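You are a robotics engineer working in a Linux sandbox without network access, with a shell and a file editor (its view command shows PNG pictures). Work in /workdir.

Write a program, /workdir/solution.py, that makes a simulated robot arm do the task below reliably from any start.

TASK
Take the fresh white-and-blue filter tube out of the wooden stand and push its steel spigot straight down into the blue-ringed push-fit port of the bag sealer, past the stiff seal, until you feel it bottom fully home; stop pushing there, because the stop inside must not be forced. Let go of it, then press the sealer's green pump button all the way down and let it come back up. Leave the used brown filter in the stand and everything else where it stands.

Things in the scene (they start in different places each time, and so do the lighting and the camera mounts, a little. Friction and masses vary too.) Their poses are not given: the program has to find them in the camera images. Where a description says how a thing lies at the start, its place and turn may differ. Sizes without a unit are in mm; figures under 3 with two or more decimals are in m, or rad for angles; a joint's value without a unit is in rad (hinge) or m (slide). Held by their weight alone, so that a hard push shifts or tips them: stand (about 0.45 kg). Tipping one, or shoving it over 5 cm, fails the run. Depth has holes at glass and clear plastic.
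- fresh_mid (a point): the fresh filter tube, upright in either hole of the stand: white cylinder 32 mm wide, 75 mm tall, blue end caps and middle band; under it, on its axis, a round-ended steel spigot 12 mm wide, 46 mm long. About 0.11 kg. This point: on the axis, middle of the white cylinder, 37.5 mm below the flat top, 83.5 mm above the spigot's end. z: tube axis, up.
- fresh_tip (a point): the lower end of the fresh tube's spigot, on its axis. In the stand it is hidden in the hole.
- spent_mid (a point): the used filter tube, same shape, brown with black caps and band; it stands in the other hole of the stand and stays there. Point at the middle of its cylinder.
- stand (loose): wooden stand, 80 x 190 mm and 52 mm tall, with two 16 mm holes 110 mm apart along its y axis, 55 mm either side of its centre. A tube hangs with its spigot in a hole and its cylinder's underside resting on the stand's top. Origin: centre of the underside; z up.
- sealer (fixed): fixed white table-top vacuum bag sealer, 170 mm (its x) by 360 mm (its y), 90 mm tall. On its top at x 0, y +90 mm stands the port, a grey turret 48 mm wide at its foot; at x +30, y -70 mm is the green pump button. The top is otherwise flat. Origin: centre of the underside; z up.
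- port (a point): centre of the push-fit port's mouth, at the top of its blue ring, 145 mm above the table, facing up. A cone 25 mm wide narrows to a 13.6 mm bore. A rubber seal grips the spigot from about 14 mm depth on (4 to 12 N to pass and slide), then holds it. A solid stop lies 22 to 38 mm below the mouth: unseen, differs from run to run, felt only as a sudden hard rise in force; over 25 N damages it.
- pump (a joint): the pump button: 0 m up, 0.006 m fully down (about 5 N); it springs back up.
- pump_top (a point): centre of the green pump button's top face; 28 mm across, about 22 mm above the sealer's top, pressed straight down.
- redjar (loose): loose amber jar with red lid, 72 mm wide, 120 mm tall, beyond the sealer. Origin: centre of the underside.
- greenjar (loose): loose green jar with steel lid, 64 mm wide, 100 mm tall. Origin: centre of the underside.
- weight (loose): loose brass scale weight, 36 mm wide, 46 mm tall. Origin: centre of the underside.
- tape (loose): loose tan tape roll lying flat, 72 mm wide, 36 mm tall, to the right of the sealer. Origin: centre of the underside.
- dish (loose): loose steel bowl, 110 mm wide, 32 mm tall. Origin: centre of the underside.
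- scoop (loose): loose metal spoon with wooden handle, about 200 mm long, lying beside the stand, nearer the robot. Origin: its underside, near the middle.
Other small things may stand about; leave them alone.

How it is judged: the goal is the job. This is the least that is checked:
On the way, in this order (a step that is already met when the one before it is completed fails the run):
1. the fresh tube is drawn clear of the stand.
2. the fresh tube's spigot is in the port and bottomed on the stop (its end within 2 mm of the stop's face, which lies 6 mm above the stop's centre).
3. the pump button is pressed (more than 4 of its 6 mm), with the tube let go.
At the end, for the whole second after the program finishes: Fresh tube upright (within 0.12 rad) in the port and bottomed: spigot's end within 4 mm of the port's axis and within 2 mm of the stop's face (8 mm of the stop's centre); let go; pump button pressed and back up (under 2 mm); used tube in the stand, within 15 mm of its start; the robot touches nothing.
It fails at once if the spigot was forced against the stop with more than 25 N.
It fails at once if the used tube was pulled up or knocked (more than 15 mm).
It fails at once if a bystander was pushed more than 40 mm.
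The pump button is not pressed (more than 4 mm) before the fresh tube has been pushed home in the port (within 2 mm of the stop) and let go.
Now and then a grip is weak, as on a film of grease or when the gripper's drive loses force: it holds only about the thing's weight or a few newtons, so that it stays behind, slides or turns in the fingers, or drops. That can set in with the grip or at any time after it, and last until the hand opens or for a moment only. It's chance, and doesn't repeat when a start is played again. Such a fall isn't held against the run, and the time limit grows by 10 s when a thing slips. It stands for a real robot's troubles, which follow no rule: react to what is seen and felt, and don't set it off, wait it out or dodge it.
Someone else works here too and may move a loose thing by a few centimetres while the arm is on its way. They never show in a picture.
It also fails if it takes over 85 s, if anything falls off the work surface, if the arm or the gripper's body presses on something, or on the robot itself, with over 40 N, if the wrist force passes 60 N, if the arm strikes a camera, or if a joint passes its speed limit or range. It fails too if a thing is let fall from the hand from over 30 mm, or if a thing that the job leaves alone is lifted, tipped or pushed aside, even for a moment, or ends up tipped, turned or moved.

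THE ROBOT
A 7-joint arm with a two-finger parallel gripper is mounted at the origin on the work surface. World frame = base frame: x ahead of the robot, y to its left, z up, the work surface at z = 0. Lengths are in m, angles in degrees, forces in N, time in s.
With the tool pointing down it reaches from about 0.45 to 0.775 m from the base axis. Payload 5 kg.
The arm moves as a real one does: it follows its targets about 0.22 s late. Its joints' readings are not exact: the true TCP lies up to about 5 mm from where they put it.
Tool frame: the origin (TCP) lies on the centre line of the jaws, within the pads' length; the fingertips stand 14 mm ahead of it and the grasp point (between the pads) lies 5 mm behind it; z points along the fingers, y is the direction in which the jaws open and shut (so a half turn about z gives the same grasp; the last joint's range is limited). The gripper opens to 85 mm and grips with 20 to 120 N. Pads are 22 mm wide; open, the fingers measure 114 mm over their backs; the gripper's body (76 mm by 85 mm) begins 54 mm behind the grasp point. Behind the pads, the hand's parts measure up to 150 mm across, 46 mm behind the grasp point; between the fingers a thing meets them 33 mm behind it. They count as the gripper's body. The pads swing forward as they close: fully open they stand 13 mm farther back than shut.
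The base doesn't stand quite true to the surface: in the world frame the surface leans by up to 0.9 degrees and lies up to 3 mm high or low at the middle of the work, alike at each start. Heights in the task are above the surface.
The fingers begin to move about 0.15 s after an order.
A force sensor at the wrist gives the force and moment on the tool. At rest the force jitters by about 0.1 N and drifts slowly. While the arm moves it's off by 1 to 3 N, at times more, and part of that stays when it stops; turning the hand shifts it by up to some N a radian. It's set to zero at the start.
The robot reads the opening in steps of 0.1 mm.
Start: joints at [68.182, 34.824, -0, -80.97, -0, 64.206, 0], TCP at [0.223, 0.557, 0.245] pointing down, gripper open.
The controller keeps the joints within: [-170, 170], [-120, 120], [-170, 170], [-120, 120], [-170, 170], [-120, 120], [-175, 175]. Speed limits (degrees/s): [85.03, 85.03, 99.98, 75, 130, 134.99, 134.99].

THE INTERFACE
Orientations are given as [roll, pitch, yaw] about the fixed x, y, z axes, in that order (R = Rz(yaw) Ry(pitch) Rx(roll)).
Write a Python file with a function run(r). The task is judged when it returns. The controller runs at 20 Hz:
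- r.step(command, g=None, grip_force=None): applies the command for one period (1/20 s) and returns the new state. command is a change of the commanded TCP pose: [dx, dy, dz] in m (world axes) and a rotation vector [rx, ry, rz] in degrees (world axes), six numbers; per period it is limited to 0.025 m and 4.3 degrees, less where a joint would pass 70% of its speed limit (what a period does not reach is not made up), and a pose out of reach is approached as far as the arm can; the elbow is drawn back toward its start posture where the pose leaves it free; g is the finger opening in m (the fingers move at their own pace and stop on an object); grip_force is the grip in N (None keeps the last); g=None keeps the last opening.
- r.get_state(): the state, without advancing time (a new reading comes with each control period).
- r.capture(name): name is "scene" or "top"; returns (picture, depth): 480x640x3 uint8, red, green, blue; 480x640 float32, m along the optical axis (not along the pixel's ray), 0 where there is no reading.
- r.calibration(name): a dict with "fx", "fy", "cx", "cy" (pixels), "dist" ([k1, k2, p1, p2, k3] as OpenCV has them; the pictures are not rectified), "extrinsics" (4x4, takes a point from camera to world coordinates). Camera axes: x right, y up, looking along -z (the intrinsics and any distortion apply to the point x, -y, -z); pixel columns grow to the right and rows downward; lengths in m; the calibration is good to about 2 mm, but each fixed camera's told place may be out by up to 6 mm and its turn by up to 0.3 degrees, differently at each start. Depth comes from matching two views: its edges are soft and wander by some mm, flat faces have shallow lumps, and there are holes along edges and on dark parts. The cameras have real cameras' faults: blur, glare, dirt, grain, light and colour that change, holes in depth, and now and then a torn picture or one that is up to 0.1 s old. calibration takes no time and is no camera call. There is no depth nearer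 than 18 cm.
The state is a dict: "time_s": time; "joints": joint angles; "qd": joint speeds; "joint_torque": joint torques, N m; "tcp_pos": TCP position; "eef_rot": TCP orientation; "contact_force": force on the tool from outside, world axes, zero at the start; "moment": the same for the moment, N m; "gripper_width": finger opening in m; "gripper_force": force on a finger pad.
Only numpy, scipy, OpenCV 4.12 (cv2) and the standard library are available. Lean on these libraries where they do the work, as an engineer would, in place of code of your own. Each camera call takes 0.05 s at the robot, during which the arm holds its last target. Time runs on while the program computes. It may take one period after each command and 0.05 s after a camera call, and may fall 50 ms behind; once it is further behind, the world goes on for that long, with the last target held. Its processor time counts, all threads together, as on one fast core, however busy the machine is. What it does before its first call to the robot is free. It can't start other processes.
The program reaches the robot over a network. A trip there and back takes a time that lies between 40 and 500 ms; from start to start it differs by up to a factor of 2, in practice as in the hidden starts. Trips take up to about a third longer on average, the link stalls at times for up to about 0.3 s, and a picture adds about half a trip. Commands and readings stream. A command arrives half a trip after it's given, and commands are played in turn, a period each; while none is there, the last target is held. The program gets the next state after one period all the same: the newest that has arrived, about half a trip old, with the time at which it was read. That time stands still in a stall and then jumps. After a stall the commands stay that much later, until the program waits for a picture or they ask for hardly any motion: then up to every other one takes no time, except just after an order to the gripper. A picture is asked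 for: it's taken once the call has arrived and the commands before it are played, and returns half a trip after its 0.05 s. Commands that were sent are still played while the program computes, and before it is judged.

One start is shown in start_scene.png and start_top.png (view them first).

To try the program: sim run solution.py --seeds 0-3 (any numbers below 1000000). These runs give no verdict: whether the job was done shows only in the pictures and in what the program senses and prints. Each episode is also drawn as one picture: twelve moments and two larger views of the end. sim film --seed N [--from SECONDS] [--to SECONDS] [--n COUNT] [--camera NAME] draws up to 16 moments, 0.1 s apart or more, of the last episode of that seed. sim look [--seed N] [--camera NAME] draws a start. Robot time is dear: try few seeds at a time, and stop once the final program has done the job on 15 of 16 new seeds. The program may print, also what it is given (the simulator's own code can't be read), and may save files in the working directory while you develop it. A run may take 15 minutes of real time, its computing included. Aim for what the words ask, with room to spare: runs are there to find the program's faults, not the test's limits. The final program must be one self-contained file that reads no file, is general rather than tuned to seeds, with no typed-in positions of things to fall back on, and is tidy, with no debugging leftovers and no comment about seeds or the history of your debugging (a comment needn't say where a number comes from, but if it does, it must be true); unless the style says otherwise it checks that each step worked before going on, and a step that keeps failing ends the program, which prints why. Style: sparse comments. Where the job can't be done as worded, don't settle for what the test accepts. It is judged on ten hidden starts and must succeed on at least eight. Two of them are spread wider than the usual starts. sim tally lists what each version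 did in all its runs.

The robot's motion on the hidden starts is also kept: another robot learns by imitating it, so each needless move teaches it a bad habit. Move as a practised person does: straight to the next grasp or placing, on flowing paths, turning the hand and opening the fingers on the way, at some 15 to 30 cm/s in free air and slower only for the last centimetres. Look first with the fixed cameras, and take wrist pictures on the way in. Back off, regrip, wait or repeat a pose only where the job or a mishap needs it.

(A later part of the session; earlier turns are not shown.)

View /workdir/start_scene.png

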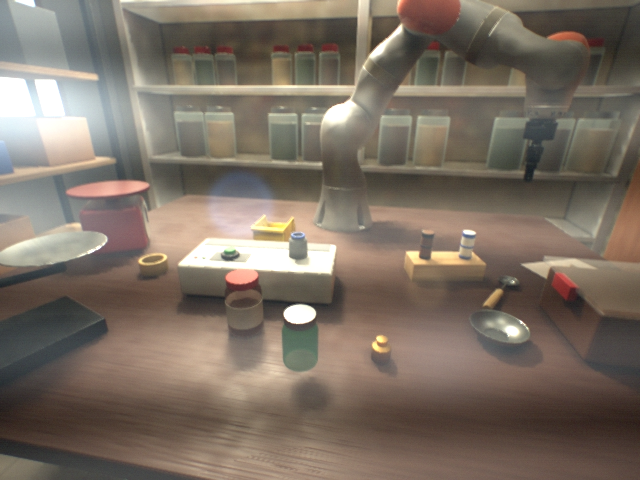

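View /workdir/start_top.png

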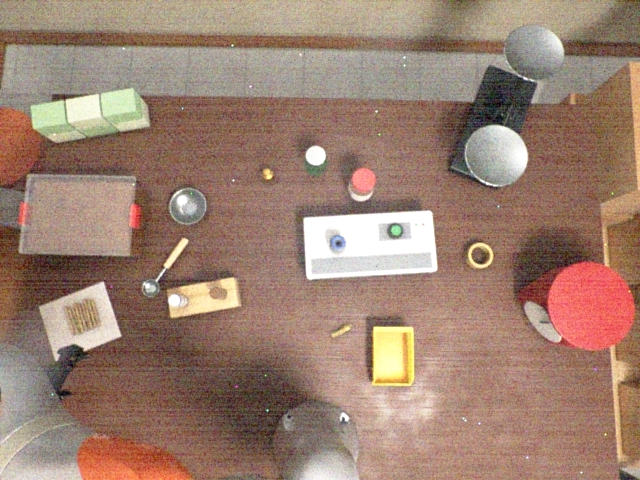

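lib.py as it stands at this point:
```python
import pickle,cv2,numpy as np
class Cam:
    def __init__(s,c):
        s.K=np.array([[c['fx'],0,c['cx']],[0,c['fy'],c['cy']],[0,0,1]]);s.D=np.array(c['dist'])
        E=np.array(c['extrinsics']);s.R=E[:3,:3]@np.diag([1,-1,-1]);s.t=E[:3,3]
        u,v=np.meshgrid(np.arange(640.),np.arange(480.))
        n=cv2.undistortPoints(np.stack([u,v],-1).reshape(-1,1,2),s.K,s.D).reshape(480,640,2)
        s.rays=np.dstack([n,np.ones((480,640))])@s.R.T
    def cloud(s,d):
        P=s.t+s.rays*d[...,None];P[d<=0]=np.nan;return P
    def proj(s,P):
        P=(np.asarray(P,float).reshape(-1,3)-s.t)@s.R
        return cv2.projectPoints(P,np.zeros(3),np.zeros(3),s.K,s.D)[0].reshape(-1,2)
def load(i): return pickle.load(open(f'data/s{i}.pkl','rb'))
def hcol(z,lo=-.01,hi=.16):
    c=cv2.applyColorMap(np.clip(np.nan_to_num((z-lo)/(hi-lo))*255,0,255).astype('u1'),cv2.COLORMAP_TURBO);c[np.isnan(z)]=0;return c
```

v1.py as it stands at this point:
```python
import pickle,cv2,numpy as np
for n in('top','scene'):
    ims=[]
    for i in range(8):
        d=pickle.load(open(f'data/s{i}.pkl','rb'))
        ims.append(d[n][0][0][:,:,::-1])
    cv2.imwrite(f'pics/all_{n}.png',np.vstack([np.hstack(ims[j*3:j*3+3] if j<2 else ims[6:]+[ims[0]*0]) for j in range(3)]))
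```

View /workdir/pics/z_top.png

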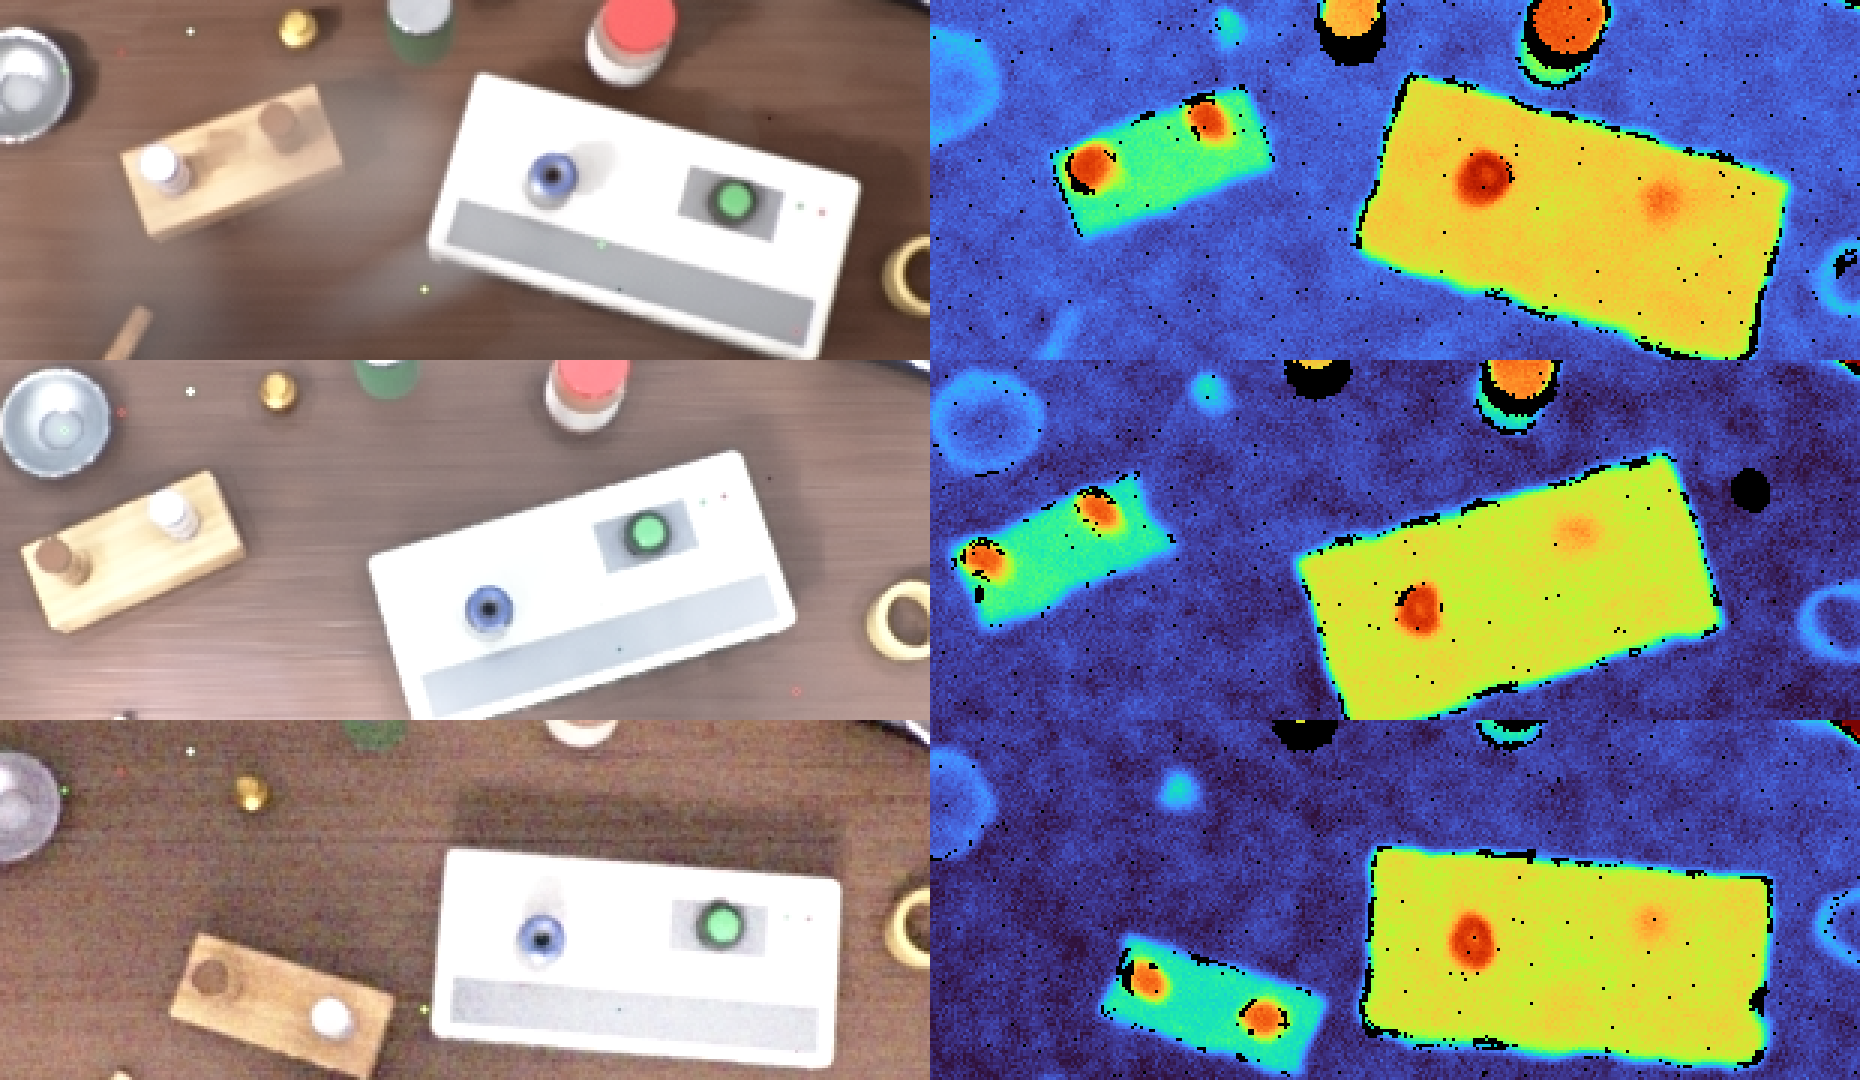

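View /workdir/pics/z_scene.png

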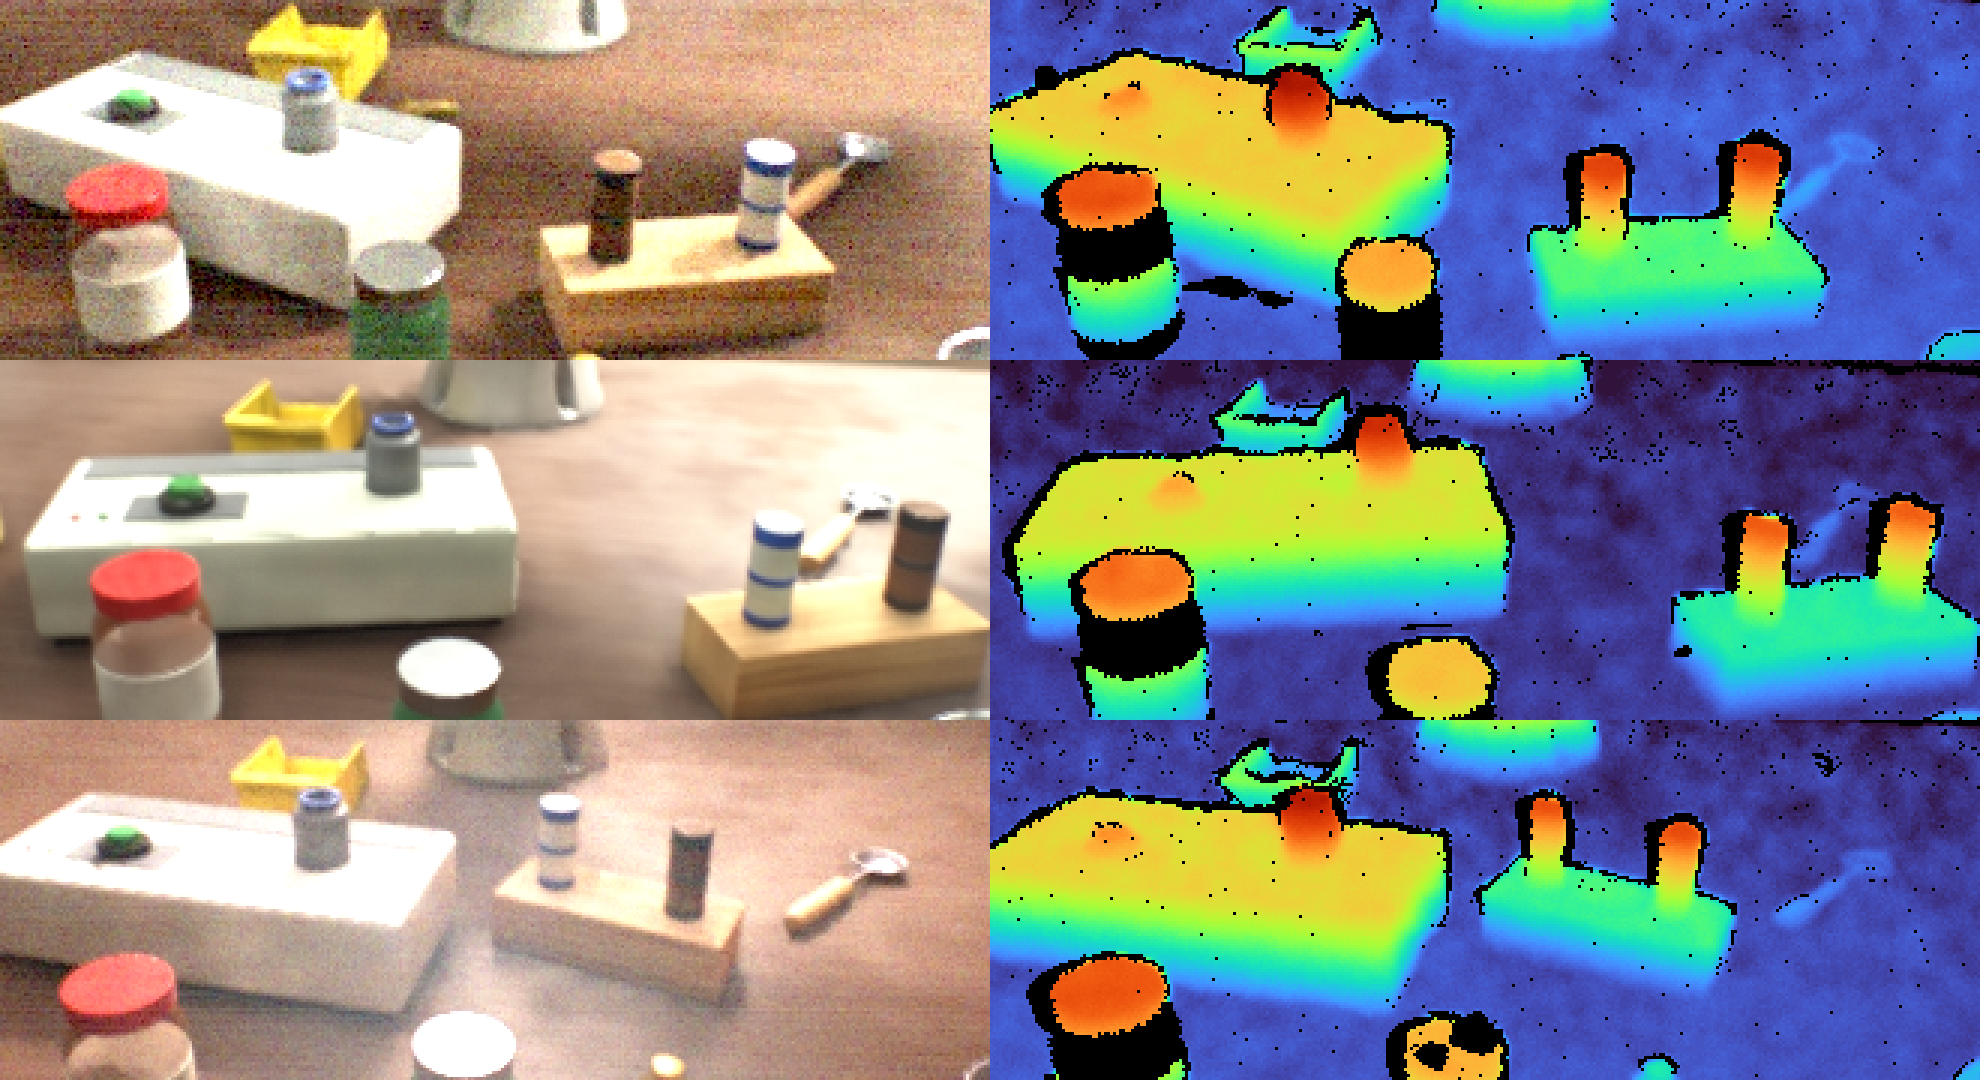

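```bash
cd /workdir; cat > v3.py <<'E'
from lib import *
from scipy import ndimage as ni
def plane(P):
    p=P[::4,::4].reshape(-1,3);p=p[(p[:,0]>.3)&(p[:,0]<.9)&(abs(p[:,1]-.05)<.45)&(abs(p[:,2])<.03)]
    A=np.c_[p[:,:2],np.ones(len(p))];k=np.ones(len(p),bool)
    for t in(.01,.006,.005):
        c=np.linalg.lstsq(A[k],p[k,2],rcond=None)[0];k=abs(A@c-p[:,2])<t
    return c
rows=[]
for i in range(8):
    d=load(i);row=[]
    for n in('top','scene'):
        c=Cam(d['cal'][n]);P=c.cloud(d[n][0][1]);pl=plane(P)
        H=P[...,2]-P[...,:2]@pl[:2]-pl[2]
        ws=(P[...,0]>.4)&(P[...,0]<.8)&(abs(P[...,1])<.42)
        print(i,n,np.degrees(pl[:2]).round(2),[round(1e3*plane(c.cloud(x[1]))@[.6,.05,1],1) for x in d[n]],'sealer',np.median(H[ws&(abs(H-.09)<.008)]).round(4))
        if n=='top':
            L,k=ni.label(ws&(H>.108));pts=[]
            for j in range(1,k+1):
                if 50<(L==j).sum()<350: pts.append(np.mean(P[L==j],0))
            pts=sorted(pts,key=lambda p:-p[1])[:3]
        im=np.mean([x[0] for x in d[n]],0).astype('u1')[...,::-1]
        for p in pts:
            u,v=c.proj(p-[0,0,.02])[0].astype(int)
            row.append(cv2.resize(im[v-20:v+30,u-18:u+18],None,fx=6,fy=6,interpolation=cv2.INTER_CUBIC))
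    rows.append(np.vstack(row))
cv2.imwrite('pics/z.png',np.hstack(rows))
E
python3 v3.py
```

View /workdir/pics/z.png

```text
0 top [ 0.43 -0.01] [np.float64(7.0), np.float64(6.9), np.float64(6.8), np.float64(7.0)] sealer 0.0904
0 scene [0.17 0.11] [np.float64(7.6), np.float64(7.4), np.float64(7.6), np.float64(7.6)] sealer 0.0903
1 top [0.35 0.25] [np.float64(-0.5), np.float64(-0.5), np.float64(-0.5), np.float64(-0.6)] sealer 0.0901
1 scene [0.5  0.08] [np.float64(-0.5), np.float64(-0.4), np.float64(-0.4), np.float64(-0.5)] sealer 0.0899
2 top [ 0.58 -0.06] [np.float64(3.9), np.float64(3.6), np.float64(3.7), np.float64(3.8)] sealer 0.0904
2 scene [0.45 0.23] [np.float64(-0.4), np.float64(-0.4), np.float64(-0.4), np.float64(-0.3)] sealer 0.0898
3 top [ 0.48 -0.24] [np.float64(6.0), np.float64(6.3), np.float64(6.3), np.float64(6.2)] sealer 0.0908
3 scene [ 0.53 -0.19] [np.float64(1.7), np.float64(1.7), np.float64(1.5), np.float64(1.7)] sealer 0.0899
4 top [ 0.31 -0.07] [np.float64(1.3), np.float64(1.0), np.float64(1.2), np.float64(1.1)] sealer 0.0893
4 scene [ 0.26 -0.02] [np.float64(6.2), np.float64(6.2), np.float64(6.2), np.float64(6.2)] sealer 0.0902
5 top [ 0.46 -0.11] [np.float64(2.1), np.float64(2.1), np.float64(2.1), np.float64(1.9)] sealer 0.0907
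5 scene [ 0.32 -0.19] [np.float64(5.7), np.float64(5.6), np.float64(5.6), np.float64(5.6)] sealer 0.0899
6 top [ 0.48 -0.34] [np.float64(-2.0), np.float64(-2.1), np.float64(-2.1), np.float64(-1.9)] sealer 0.0911
6 scene [ 0.51 -0.08] [np.float64(5.3), np.float64(5.2), np.float64(5.3), np.float64(5.2)] sealer 0.0894
7 top [ 0.68 -0.08] [np.float64(4.2), np.float64(4.4), np.float64(4.4), np.float64(4.3)] sealer 0.0908
7 scene [ 0.26 -0.05] [np.float64(4.5), np.float64(4.4), np.float64(4.5), np.float64(4.4)] sealer 0.0903
```

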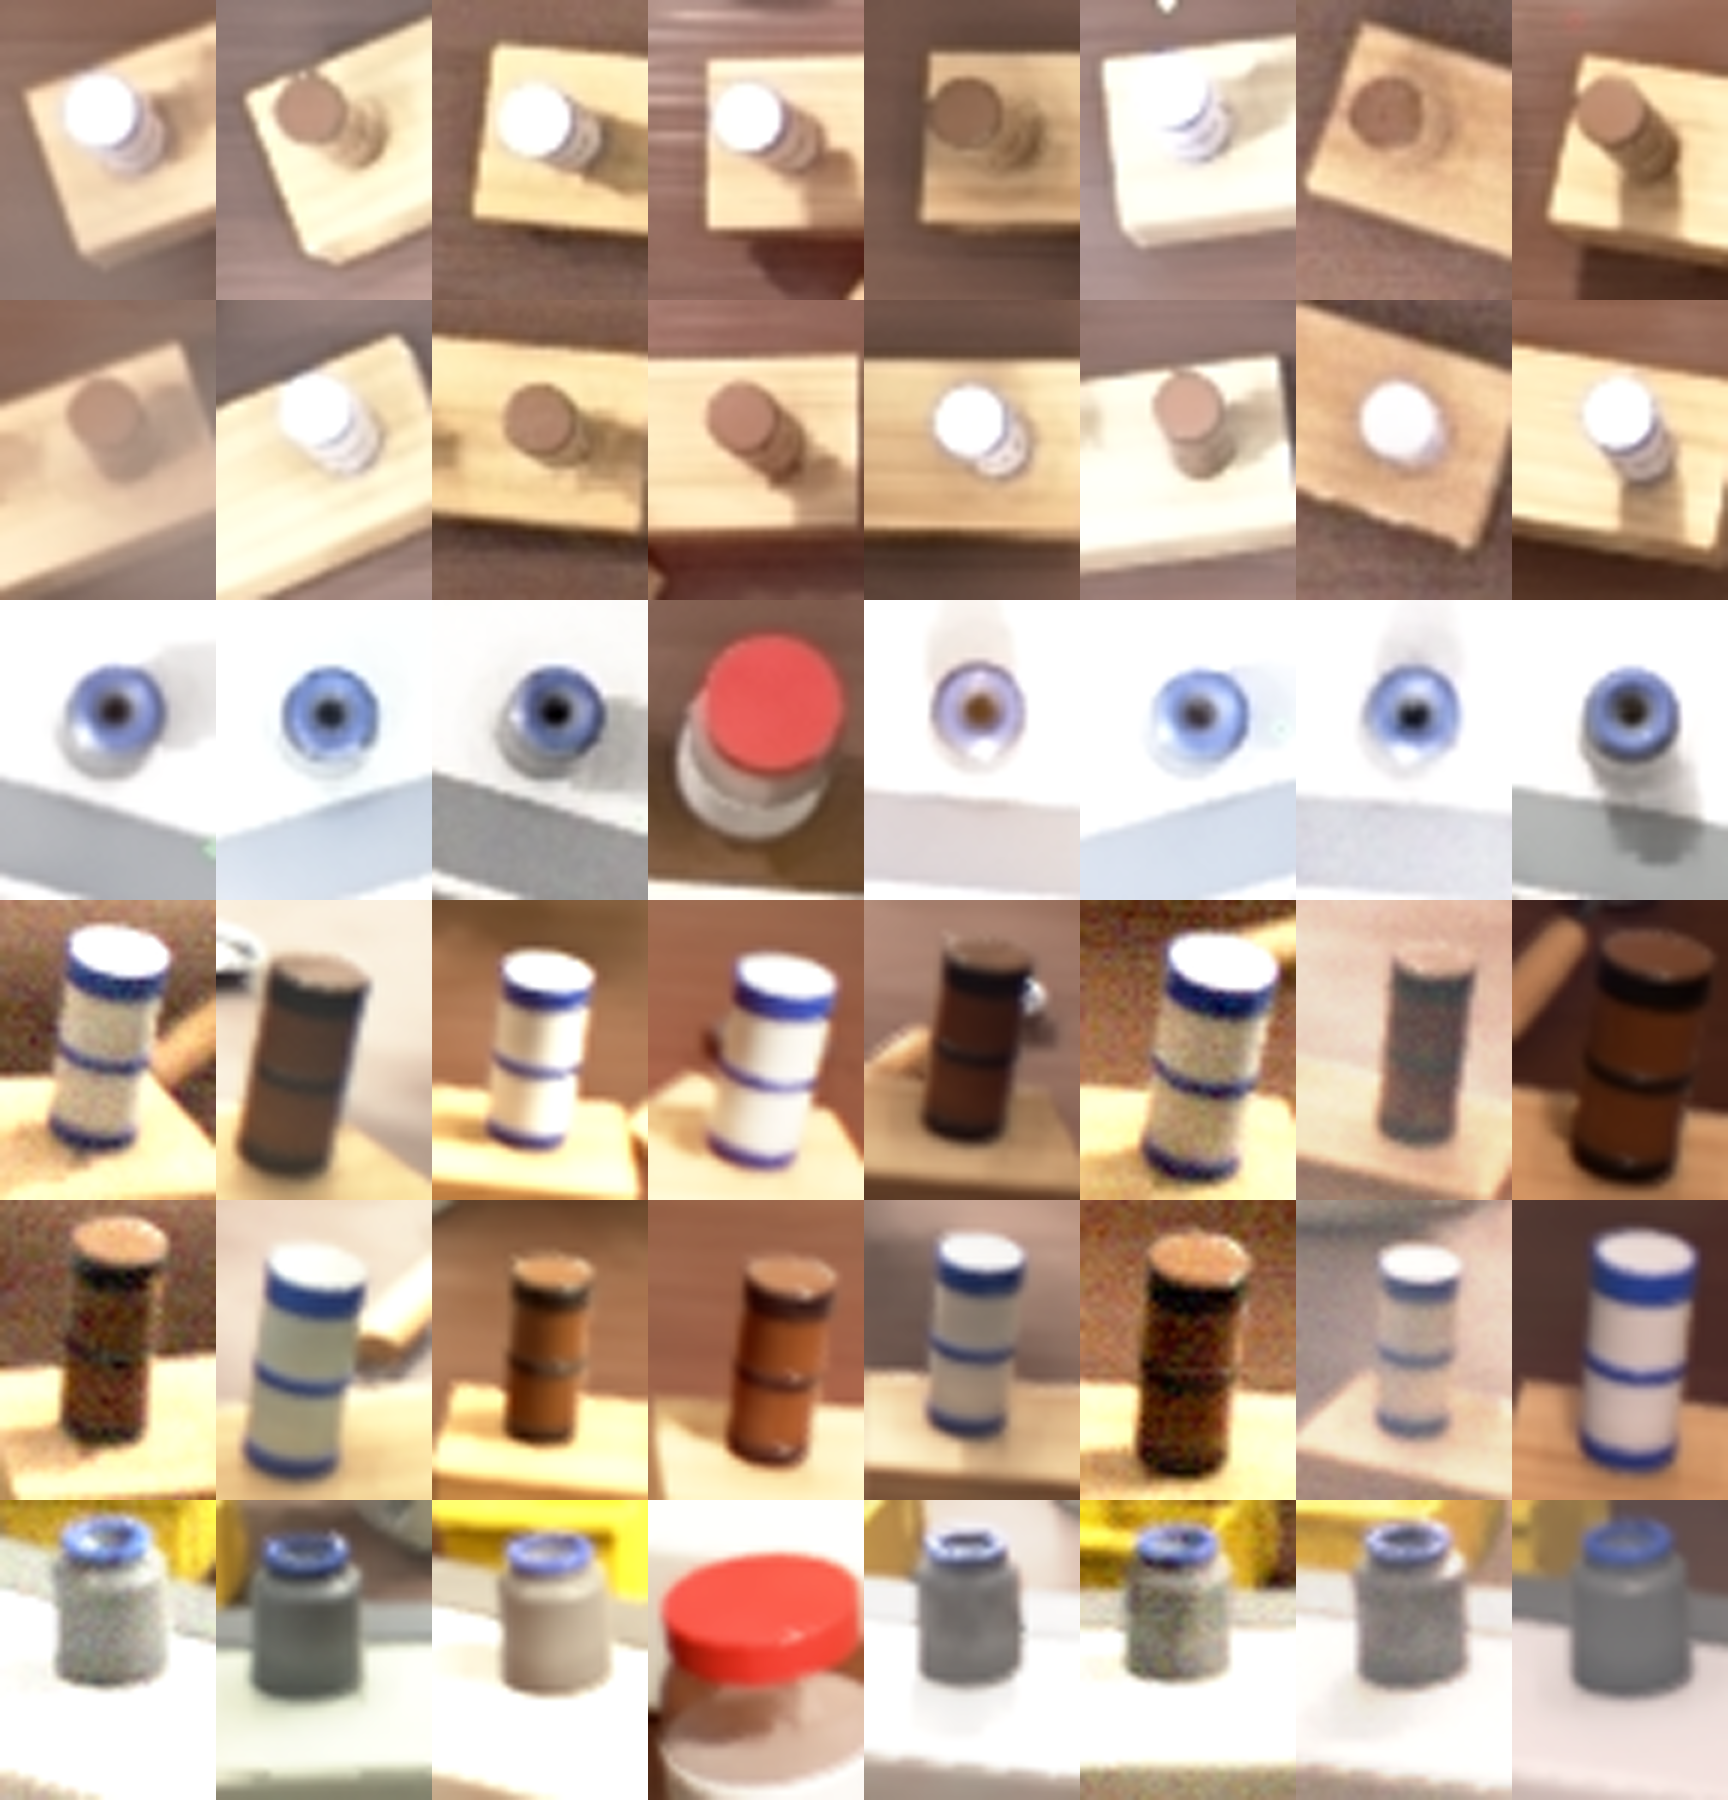

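```bash
cd /workdir; cat > p_vision.py <<'E'
"""Seat the fresh filter tube in the bag sealer's port, then press the pump button."""
import cv2
import numpy as np
from scipy import ndimage, optimize
from scipy.spatial.transform import Rotation

DT = 0.05
UP = np.array([0.0, 0.0, 1.0])

TUBE_R = 0.016
TUBE_HALF = 0.0375
MID_TO_TIP = 0.0835
STAND_H = 0.052
HOLE_PITCH = 0.110
SEALER_H = 0.090
TURRET_R = 0.024
PORT_H = 0.145
BUTTON_H = 0.112
PORT_TO_BUTTON = np.hypot(0.030, 0.160)


class Failure(Exception):
    pass


def unit(v):
    return v / np.linalg.norm(v)


def flat(v):
    return v * [1.0, 1.0, 0.0]


def grid(*axes):
    return np.stack(np.meshgrid(*axes, indexing="ij"), -1).reshape(-1, len(axes))


def span(half, step):
    n = int(round(half / step))
    return np.arange(-n, n + 1) * step


def circle(radius):
    a = np.linspace(0, 2 * np.pi, 24, endpoint=False)
    return radius * np.stack([np.cos(a), np.sin(a), 0 * a], -1)


class Camera:
    def __init__(self, robot, name):
        self.robot, self.name = robot, name
        cal = robot.calibration(name)
        self.f = np.array([cal["fx"], cal["fy"]])
        self.c = np.array([cal["cx"], cal["cy"]])
        K = np.array([[cal["fx"], 0, cal["cx"]], [0, cal["fy"], cal["cy"]], [0, 0, 1]])
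        self.maps = cv2.initUndistortRectifyMap(K, np.array(cal["dist"]), None, K, (640, 480), cv2.CV_32FC1)
        pose = np.array(cal["extrinsics"])
        self.R, self.pos = pose[:3, :3] * [1, -1, -1], pose[:3, 3]
        u, v = np.meshgrid((np.arange(640) - self.c[0]) / self.f[0], (np.arange(480) - self.c[1]) / self.f[1])
        self.rays = (np.dstack([u, v, np.ones_like(u)]) @ self.R.T).astype(np.float32)
        self.plane = None

    def look(self):
        picture, depth = self.robot.capture(self.name)
        self.rgb = cv2.remap(picture, *self.maps, cv2.INTER_LINEAR).astype(np.float32)
        depth = cv2.remap(depth, *self.maps, cv2.INTER_NEAREST)
        depth[depth <= 0] = np.nan
        self.cloud = self.rays * depth[..., None] + self.pos.astype(np.float32)
        if self.plane is None:
            self.fit_table()

    def fit_table(self):
        p = self.cloud[::4, ::4].reshape(-1, 3).astype(float)
        reach = np.hypot(p[:, 0], p[:, 1])
        p = p[(p[:, 0] > 0.25) & (reach < 0.95) & (abs(p[:, 2]) < 0.025)]
        A = np.c_[p[:, :2], np.ones(len(p))]
        keep = np.ones(len(p), bool)
        for tolerance in (0.010, 0.006, 0.005):
            self.plane = np.linalg.lstsq(A[keep], p[keep, 2], rcond=None)[0]
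            keep = abs(A @ self.plane - p[:, 2]) < tolerance

    def height(self, p):
        return p[..., 2] - p[..., 0] * self.plane[0] - p[..., 1] * self.plane[1] - self.plane[2]

    def at_height(self, p, h):
        return p + UP * (h - self.height(p))

    def pixel(self, p):
        q = (p - self.pos) @ self.R
        return q[..., :2] / q[..., 2:] * self.f + self.c

    def sample(self, image, p):
        uv = self.pixel(p)
        return ndimage.map_coordinates(image, [uv[..., 1], uv[..., 0]], order=1, mode="nearest")

    def tint(self, weights, blur=0.7):
        return cv2.GaussianBlur(cv2.transform(self.rgb, np.float32([weights])), (0, 0), blur)

    def points_near(self, p, radius):
        u, v = self.pixel(p).astype(int)
        n = int(1.3 * radius * self.f[0] / ((p - self.pos) @ self.R[:, 2])) + 1
        q = self.cloud[max(v - n, 0):max(v + n, 0), max(u - n, 0):max(u + n, 0)].reshape(-1, 3)
        return q[np.linalg.norm(q - p, axis=1) < radius].astype(float)

    def match(self, image, guess, on, off, axes, half):
        """Shift a model along `axes` until `image` is highest at its `on` points against its `off` points."""
        for reach, step in ((half, 0.002), (0.002, 0.0005)):
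            tries = guess + grid(*[span(reach, step)] * len(axes)) @ np.array(axes)
            score = (self.sample(image, tries[:, None] + on).mean(1)
                     - self.sample(image, tries[:, None] + off).mean(1))
            guess = tries[score.argmax()]
        return guess, score.max()


BLUE, GREEN, WHITE = (-1, 0, 1), (-0.5, 1, -0.5), (0, 0, 1)
LEVEL = np.eye(3)[:2]


def posts(cam, low, high):
    """Centres of the slim things in reach whose tops lie between two heights."""
    h = cam.height(cam.cloud)
    x, y = cam.cloud[..., 0], cam.cloud[..., 1]
    mask = ((h > 0.103) & (h < 0.17) & (x > 0.2) & (np.hypot(x, y) < 0.9)).astype(np.uint8)
    count, labels, stats, _ = cv2.connectedComponentsWithStats(mask)
    found = []
    for i in range(1, count):
        u, v, w, n, area = stats[i]
        if 25 < area < 450:
            box = np.s_[v:v + n, u:u + w]
            p = cam.cloud[box][labels[box] == i].astype(float)
            if low < np.percentile(cam.height(p), 85) < high:
                found.append(p.mean(0))
    return found


def floor_height(cam, p):
    q = cam.points_near(p, 0.11)
    q = q[abs(np.linalg.norm(flat(q - p), axis=1) - 0.034) < 0.005]
    return np.median(cam.height(q)) if len(q) else np.nan


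def find_sealer(top):
    """The port's mouth and the button's top, seen from above."""
    green, dark = top.tint(GREEN), -top.tint((1, 0, 0))
    for p in posts(top, 0.128, 0.160):
        if not abs(floor_height(top, p) - SEALER_H) < 0.012:
            continue
        port, _ = top.match(dark + top.tint(BLUE), top.at_height(p, PORT_H),
                            circle(0.015), circle(0.022), LEVEL, 0.014)
        a = np.linspace(0, 2 * np.pi, 180, endpoint=False)
        arc = top.at_height(port, BUTTON_H) + PORT_TO_BUTTON * np.stack([np.cos(a), np.sin(a), 0 * a], -1)
        on, off = np.r_[circle(0.005), circle(0.011)], circle(0.018)
        score = top.sample(green, arc[:, None] + on).mean(1) - top.sample(green, arc[:, None] + off).mean(1)
        button, contrast = top.match(green, top.at_height(arc[score.argmax()], BUTTON_H), on, off, LEVEL, 0.008)
        if contrast > 8 and abs(floor_height(top, button) - SEALER_H) < 0.012:
            return port, button
    return None


def find_tubes(top):
    """Middles of the fresh and the used tube in the stand, seen from above."""
    tops = [top.at_height(p, STAND_H + 2 * TUBE_HALF) for p in posts(top, 0.110, 0.138)
            if abs(floor_height(top, p) - STAND_H) < 0.015]
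    white = top.tint(WHITE)
    for fresh in tops:
        for used in tops:
            lighter = top.sample(white, fresh + circle(0.006)).mean() - top.sample(white, used + circle(0.006)).mean()
            if lighter > 20 and abs(np.linalg.norm(fresh - used) - HOLE_PITCH) < 0.018:
                return top.match(white, fresh, circle(0.0125), circle(0.019), LEVEL, 0.008)[0], used
    return None


def fit_range(cam, mid, axis, radius, low, high):
    """Slide a cylinder along the line of sight until its front lies on the measured depth."""
    ray = unit(mid - cam.pos)
    side = unit(np.cross(ray, axis))
    front = np.cross(side, axis)
    cloud = cam.points_near(mid, 0.09)
    for window in (0.05, 0.012):
        q = cloud - mid
        q = q[abs(q @ side) < 0.5 * radius]
        gap = (q @ front - np.sqrt(radius ** 2 - (q @ side) ** 2)) / (ray @ front)
        along = q @ axis - gap * (ray @ axis)
        gap = gap[(along > low) & (along < high) & (abs(gap) < window)]
        if len(gap) < 12:
            return None
        mid = mid + ray * np.median(gap)
    return mid


def see_port(scene, guess):
    side = unit(np.cross(guess - scene.pos, UP))
    ring = circle(0.016) - 0.002 * UP
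    mouth, _ = scene.match(np.maximum(scene.tint(BLUE), 0), guess, ring, circle(0.028), [side, UP], 0.016)
    return fit_range(scene, mouth, UP, TURRET_R, -0.045, -0.020)


def see_tube(scene, guess, axes, half, axis=UP):
    """The fresh tube's middle, found by its blue bands, and their contrast."""
    side = unit(np.cross(guess - scene.pos, axis))
    a = np.arcsin(np.linspace(-0.93, 0.93, 8))[:, None]
    arc = TUBE_R * (np.sin(a) * side + np.cos(a) * np.cross(side, axis))
    bands, body = ([arc + axis * z for z in zs] for zs in ((0.031, -0.001, -0.034), (0.020, 0.008, -0.010, -0.024)))
    return scene.match(scene.tint(BLUE), guess, np.vstack(bands), np.vstack(body), axes, half)
E
cat > t1.py <<'E'
from p_vision import *
import pickle,time
np.set_printoptions(precision=1,suppress=True,linewidth=200)
class F:
    def __init__(s,d): s.d=d;s.k=0
    def calibration(s,n): return s.d['cal'][n]
    def capture(s,n): return s.d[n][s.k]
prof=[]
for i in range(8):
    f=F(pickle.load(open(f'data/s{i}.pkl','rb')));top=Camera(f,'top');sc=Camera(f,'scene')
    for f.k in range(4):
        t=time.process_time();top.look();sc.look()
        port,b=find_sealer(top);fr,us=find_tubes(top);fr=fr-UP*TUBE_HALF
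        ps=see_port(sc,port);o=ps-port
        m,c=see_tube(sc,sc.at_height(fr+o,STAND_H+TUBE_HALF),LEVEL,.06)
        m2=fit_range(sc,m,UP,TUBE_R,-.025,.02)
        zs=np.arange(-44,45,2)*1e-3
        prof.append(sc.sample(sc.tint(BLUE,.3),sc.at_height(fr+o,STAND_H+TUBE_HALF)+unit(flat(sc.pos-m))*.016+zs[:,None]*UP))
        print(i,'fr',fr[:2]*1e3,'pb %.1f'%(1e3*np.linalg.norm(flat(port-b))),'off',o*1e3,'h %.1f'%(1e3*sc.height(ps)),'tube',(m-fr-o)*1e3,(m2-fr-o)*1e3,'c %.0f t %.2f'%(c,time.process_time()-t))
print(np.c_[zs*1e3,np.mean(prof,0)].T)
E
OMP_NUM_THREADS=1 python3 t1.py
```

```text
0 fr [595.9 243.1] pb 159.4 off [-10.4  -1.3  -1.7] h 142.8 tube [-1.  -0.5  2.7] [ 1.5 -0.8  4. ] c 55 t 0.14
0 fr [595.7 243.3] pb 159.4 off [-8.2 -4.2 -1.3] h 143.2 tube [-3.5  2.5  2.2] [-0.7  2.1  3.7] c 53 t 0.11
0 fr [595.7 243.1] pb 159.4 off [-9.2 -1.4 -1.2] h 143.3 tube [-2.  -0.5  2.2] [ 0.5 -0.9  3.5] c 55 t 0.12
0 fr [595.5 243.3] pb 159.9 off [-10.1  -1.2  -1.6] h 143.0 tube [-1.5 -0.   2.5] [ 0.7 -0.3  3.7] c 60 t 0.11
1 fr [612.8 256.8] pb 161.5 off [ 5.1 -9.1 -1.9] h 143.0 tube [-1.  -1.5  1.5] [-0.1 -1.7  2. ] c 54 t 0.12
1 fr [612.6 257. ] pb 161.5 off [ 4.2 -9.3 -2.3] h 142.6 tube [ 0.5 -0.5  1.9] [ 1.2 -0.6  2.2] c 48 t 0.11
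1 fr [612.4 257. ] pb 161.5 off [ 5.5 -9.  -1.8] h 143.1 tube [-0.5 -0.5  1.3] [ 0.7 -0.7  1.9] c 49 t 0.11
1 fr [612.8 257. ] pb 161.5 off [ 5.1 -9.1 -1.9] h 143.0 tube [-1.  -1.5  1.5] [ 0.4 -1.8  2.2] c 57 t 0.11
2 fr [488.8 283.9] pb 161.1 off [-8.  -0.4 -8. ] h 141.8 tube [-1.5  1.5  5.1] [0.1 1.2 5.9] c 43 t 0.10
2 fr [488.8 284.1] pb 160.1 off [-6.8  0.6 -7.4] h 142.3 tube [-2.5  0.5  4.6] [-0.5  0.2  5.4] c 43 t 0.10
2 fr [488.5 283.9] pb 160.6 off [-7.4  0.4 -7.6] h 142.1 tube [-1.5  0.5  4.8] [-0.2  0.3  5.4] c 44 t 0.10
2 fr [488.4 283.8] pb 160.1 off [-6.   0.9 -7.1] h 142.7 tube [-3.   0.5  4.2] [-0.2  0.   5.4] c 43 t 0.09
3 fr [547.9 338.3] pb 160.0 off [ 1.5  2.2 -7.6] h 141.9 tube [-3.   2.   3.5] [1.4 0.8 5.6] c 51 t 0.11
3 fr [548.4 338.3] pb 160.5 off [ 1.6  2.2 -7.1] h 142.4 tube [-3.   2.5  2.9] [0.5 1.5 4.6] c 39 t 0.10
3 fr [548.4 338.5] pb 160.0 off [ 2.1  2.4 -7.4] h 142.1 tube [-4.   2.   3.3] [-0.3  0.9  5.1] c 54 t 0.10
3 fr [548.1 338.1] pb 160.0 off [ 2.   2.4 -7.4] h 142.1 tube [-4.   2.5  3.3] [-0.3  1.4  5.1] c 47 t 0.10
4 fr [520.7 219.9] pb 162.6 off [-2.3  0.4  1.7] h 141.7 tube [0.5 0.5 3.3] [3.5 0.3 4.7] c 42 t 0.11
4 fr [520.5 220.2] pb 162.6 off [-0.9  0.8  2.3] h 142.3 tube [-1.   0.   2.8] [ 1.6 -0.2  4. ] c 42 t 0.10
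4 fr [520.5 220. ] pb 162.6 off [-0.9  0.3  2.2] h 142.2 tube [-1.   0.5  2.9] [2.1 0.3 4.3] c 48 t 0.10
4 fr [520.5 219.9] pb 162.6 off [-2.1 -0.1  2.2] h 142.2 tube [0.5 1.  2.8] [2.9 0.8 3.9] c 32 t 0.10
5 fr [667.1 221. ] pb 159.4 off [ 6.4 -3.1  1.4] h 142.1 tube [-5.5  2.5  1.8] [-4.1  2.3  2.6] c 60 t 0.10
5 fr [669.8 217.3] pb 159.7 off [ 6.2 -2.1  1.4] h 142.2 tube [-7.5  5.   1.8] [-6.5  4.9  2.4] c 61 t 0.08
5 fr [669.5 217.5] pb 159.7 off [ 6.4 -2.   1. ] h 141.8 tube [-8.   5.   2.2] [-6.6  4.8  3. ] c 62 t 0.07
5 fr [669.8 217.4] pb 159.7 off [ 6.2 -2.1  0.9] h 141.7 tube [-8.   5.5  2.3] [-6.   5.2  3.4] c 66 t 0.07
6 fr [478.   91.8] pb 162.7 off [2.1 5.5 3. ] h 141.7 tube [ 3.  -4.5  3.9] [ 4.2 -4.4  4.4] c 39 t 0.11
6 fr [478.  92.] pb 163.2 off [ 5.6 -1.7  3.9] h 142.6 tube [0.  2.5 3.1] [1.9 2.6 3.9] c 27 t 0.11
6 fr [478.2  91.9] pb 163.2 off [ 4.7 -2.6  3. ] h 141.6 tube [0.5 4.  4. ] [2.8 4.2 5.1] c 38 t 0.11
6 fr [478.3  91.7] pb 163.7 off [1.  4.5 3. ] h 141.7 tube [ 4. -4.  4.] [ 6.1 -3.9  4.9] c 39 t 0.11
7 fr [626.  183.9] pb 161.8 off [ 1.3  5.  -2.1] h 142.6 tube [-2.  -0.   2.2] [-1.1 -0.1  2.7] c 62 t 0.12
7 fr [626.1 184. ] pb 161.8 off [ 1.6  5.1 -2.4] h 142.2 tube [-2.5  0.   2.6] [-2.1 -0.   2.9] c 62 t 0.11
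7 fr [626.2 183.7] pb 161.8 off [ 1.7  5.1 -1.9] h 142.7 tube [-2.5 -0.   2.1] [-1.6 -0.1  2.6] c 62 t 0.11
7 fr [625.9 184.2] pb 161.8 off [ 1.2  4.9 -2.1] h 142.5 tube [-1.5  0.   2.3] [-1.4 -0.   2.4] c 75 t 0.12
[[-44.  -42.  -40.  -38.  -36.  -34.  -32.  -30.  -28.  -26.  -24.  -22.  -20.  -18.  -16.  -14.  -12.  -10.   -8.   -6.   -4.   -2.    0.    2.    4.    6.    8.   10.   12.   14.   16.   18.
   20.   22.   24.   26.   28.   30.   32.   34.   36.   38.   40.   42.   44. ]
 [-70.1 -72.5 -70.2 -60.6 -38.  -10.9   8.3   8.2  -5.8 -23.3 -37.1 -45.1 -49.  -49.8 -48.9 -47.6 -46.2 -44.8 -40.7 -30.7 -13.2   4.7  11.1  -0.5 -18.2 -31.2 -37.1 -38.9 -39.4 -39.6 -39.4 -38.3
  -35.7 -27.5  -9.7  17.1  42.8  55.8  56.   45.2  21.    3.8  -2.7  -4.4  -4.7]]
```

```bash
cd /workdir; python3 - <<'E'
s=open('p_vision.py').read()
a=s.index('def see_port');b=s.index('def see_tube')
s=s[:a]+'''def see_port(scene, guess):
    """The port's mouth: roughly by its blue ring, then by the turret's outline on the white sealer."""
    side = unit(np.cross(guess - scene.pos, UP))
    front = np.cross(side, UP)
    ring = np.r_[circle(0.010), circle(0.016)] - 0.004 * UP
    mouth, _ = scene.match(np.maximum(scene.tint(BLUE), 0), guess, ring, circle(0.028), [side, UP], 0.018)
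    a = np.linspace(-np.pi / 2, np.pi / 2, 13)[:, None]
    arc = np.sin(a) * side + np.cos(a) * front
    inner, outer = (np.vstack([r * arc] + [r * arc[[0, -1]] + z * UP for z in np.arange(0.003, 0.025, 0.003)])
                    - (PORT_H - SEALER_H) * UP for r in (TURRET_R - 0.003, TURRET_R + 0.003))
    mouth, _ = scene.match(scene.tint(WHITE), scene.at_height(mouth, PORT_H), outer, inner, [side, front], 0.012)
    return mouth, fit_range(scene, mouth, UP, TURRET_R, -0.045, -0.020)


'''+s[b:]
s=s.replace("(0.031, -0.001, -0.034), (0.020, 0.008, -0.010, -0.024)","(0.029, -0.003, -0.034), (0.017, 0.006, -0.012, -0.024)")
open('p_vision.py','w').write(s)
s=open('t1.py').read()
s=s.replace("ps=see_port(sc,port)","p0,ps=see_port(sc,port)").replace("'h %.1f'%(1e3*sc.height(ps))","(ps-p0)*1e3").replace("print(np.c_","#").replace("range(4)","range(3)")
open('t1.py','w').write(s)
E
OMP_NUM_THREADS=1 python3 t1.py
```

```text
0 fr [595.9 243.1] pb 159.4 off [-10.7  -0.9   0.6] [0.1 0.1 0.1] tube [-3.   0.   0.4] [ 1.8 -0.7  2.9] c 61 t 0.13
0 fr [595.7 243.3] pb 159.4 off [-9.4 -1.5  0.6] [0.2 0.1 0.1] tube [-4.   0.5  0.4] [ 0.6 -0.1  2.8] c 58 t 0.11
0 fr [595.7 243.1] pb 159.4 off [-9.6 -0.5  1.3] [1.7 0.7 0.8] tube [-4.  -0.5 -0.3] [ 1.  -1.2  2.3] c 60 t 0.10
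1 fr [612.8 256.8] pb 161.5 off [ 5.1 -9.7 -0.8] [-2.5 -0.6 -0.9] tube [-3.5  0.   0.4] [-0.1 -0.6  2.1] c 60 t 0.11
1 fr [612.6 257. ] pb 161.5 off [ 4.2 -9.9 -1.2] [-3.4 -0.8 -1.3] tube [-2.5  1.   0.8] [1.3 0.3 2.7] c 54 t 0.10
1 fr [612.4 257. ] pb 161.5 off [ 5.6 -9.1 -0.8] [-2.5 -0.6 -0.9] tube [-3.5 -0.   0.4] [ 0.7 -0.8  2.5] c 55 t 0.10
2 fr [488.8 283.9] pb 161.1 off [-9.1  2.9 -5.2] [-1.3 -0.5 -0.6] tube [-3.  -1.5  2.4] [ 1.3 -2.2  4.3] c 49 t 0.12
2 fr [488.8 284.1] pb 160.1 off [-8.1  4.4 -4.1] [1.4 0.5 0.6] tube [-4.  -2.5  1.3] [ 0.7 -3.3  3.3] c 49 t 0.12
2 fr [488.5 283.9] pb 160.6 off [-9.   3.5 -5.1] [-1.1 -0.4 -0.5] tube [-3.  -2.   2.3] [ 1.4 -2.7  4.2] c 50 t 0.12
3 fr [547.9 338.3] pb 160.0 off [ 1.   5.2 -5.8] [-3.  -1.1 -1.3] tube [-5.   0.   1.6] [ 1.8 -2.   4.9] c 55 t 0.11
3 fr [548.4 338.3] pb 160.5 off [ 0.4  6.  -4.6] [-0. -0. -0.] tube [-4.5 -0.5  0.4] [ 1.7 -2.3  3.4] c 42 t 0.11
3 fr [548.4 338.5] pb 160.0 off [ 1.   5.8 -6.5] [-4.7 -1.7 -2. ] tube [-5.5 -0.5  2.4] [ 0.8 -2.3  5.4] c 59 t 0.11
4 fr [520.7 219.9] pb 162.6 off [-1.3 -2.4  5.6] [1.5 0.4 0.6] tube [-4.   3.5 -0.5] [2.5 3.  2.4] c 46 t 0.10
4 fr [520.5 220.2] pb 162.6 off [-0.3 -2.1  6. ] [2.6 0.7 1. ] tube [-5.   3.  -0.9] [0.9 2.6 1.8] c 47 t 0.11
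4 fr [520.5 220. ] pb 162.6 off [-0.2 -3.1  6.7] [4.3 1.2 1.7] tube [-5.   4.  -1.6] [1.2 3.5 1.2] c 53 t 0.10
5 fr [667.1 221. ] pb 159.4 off [5.3 0.2 4.8] [1.5 0.5 0.6] tube [-6.5 -0.5 -1.6] [-3.1 -1.   0.4] c 67 t 0.11
5 fr [669.8 217.3] pb 159.7 off [5.6 0.3 4.7] [1.4 0.5 0.5] tube [-9.5  3.5 -1.5] [-5.9  3.   0.6] c 68 t 0.11
5 fr [669.5 217.5] pb 159.7 off [5.8 0.4 4.8] [1.5 0.5 0.6] tube [-9.5  3.  -1.6] [-5.9  2.5  0.5] c 69 t 0.12
6 fr [478.   91.8] pb 162.7 off [3.9 1.3 6.9] [1.5 0.5 0.6] tube [-1.  0.  0.] [2.5 0.2 1.6] c 44 t 0.12
6 fr [478.  92.] pb 163.2 off [4.3 2.  6. ] [-0.7 -0.3 -0.3] tube [-1.5 -1.5  1. ] [ 3.2 -1.2  3.1] c 30 t 0.11
6 fr [478.2  91.9] pb 163.2 off [3.9 1.3 6.7] [1.  0.4 0.4] tube [-1.5  0.   0.3] [3.5 0.3 2.5] c 42 t 0.10
7 fr [626.  183.9] pb 161.8 off [ 1.4  4.  -1.2] [-4.  -1.  -1.5] tube [-4.5  1.   1.4] [-1.3  0.7  3. ] c 68 t 0.10
7 fr [626.1 184. ] pb 161.8 off [ 1.8  3.6 -1.1] [-3.7 -1.  -1.4] tube [-5.   1.5  1.3] [-2.4  1.3  2.7] c 68 t 0.11
7 fr [626.2 183.7] pb 161.8 off [ 1.8  3.6 -0.9] [-3.2 -0.8 -1.2] tube [-5.5  2.   1.1] [-1.8  1.7  3. ] c 68 t 0.11
```

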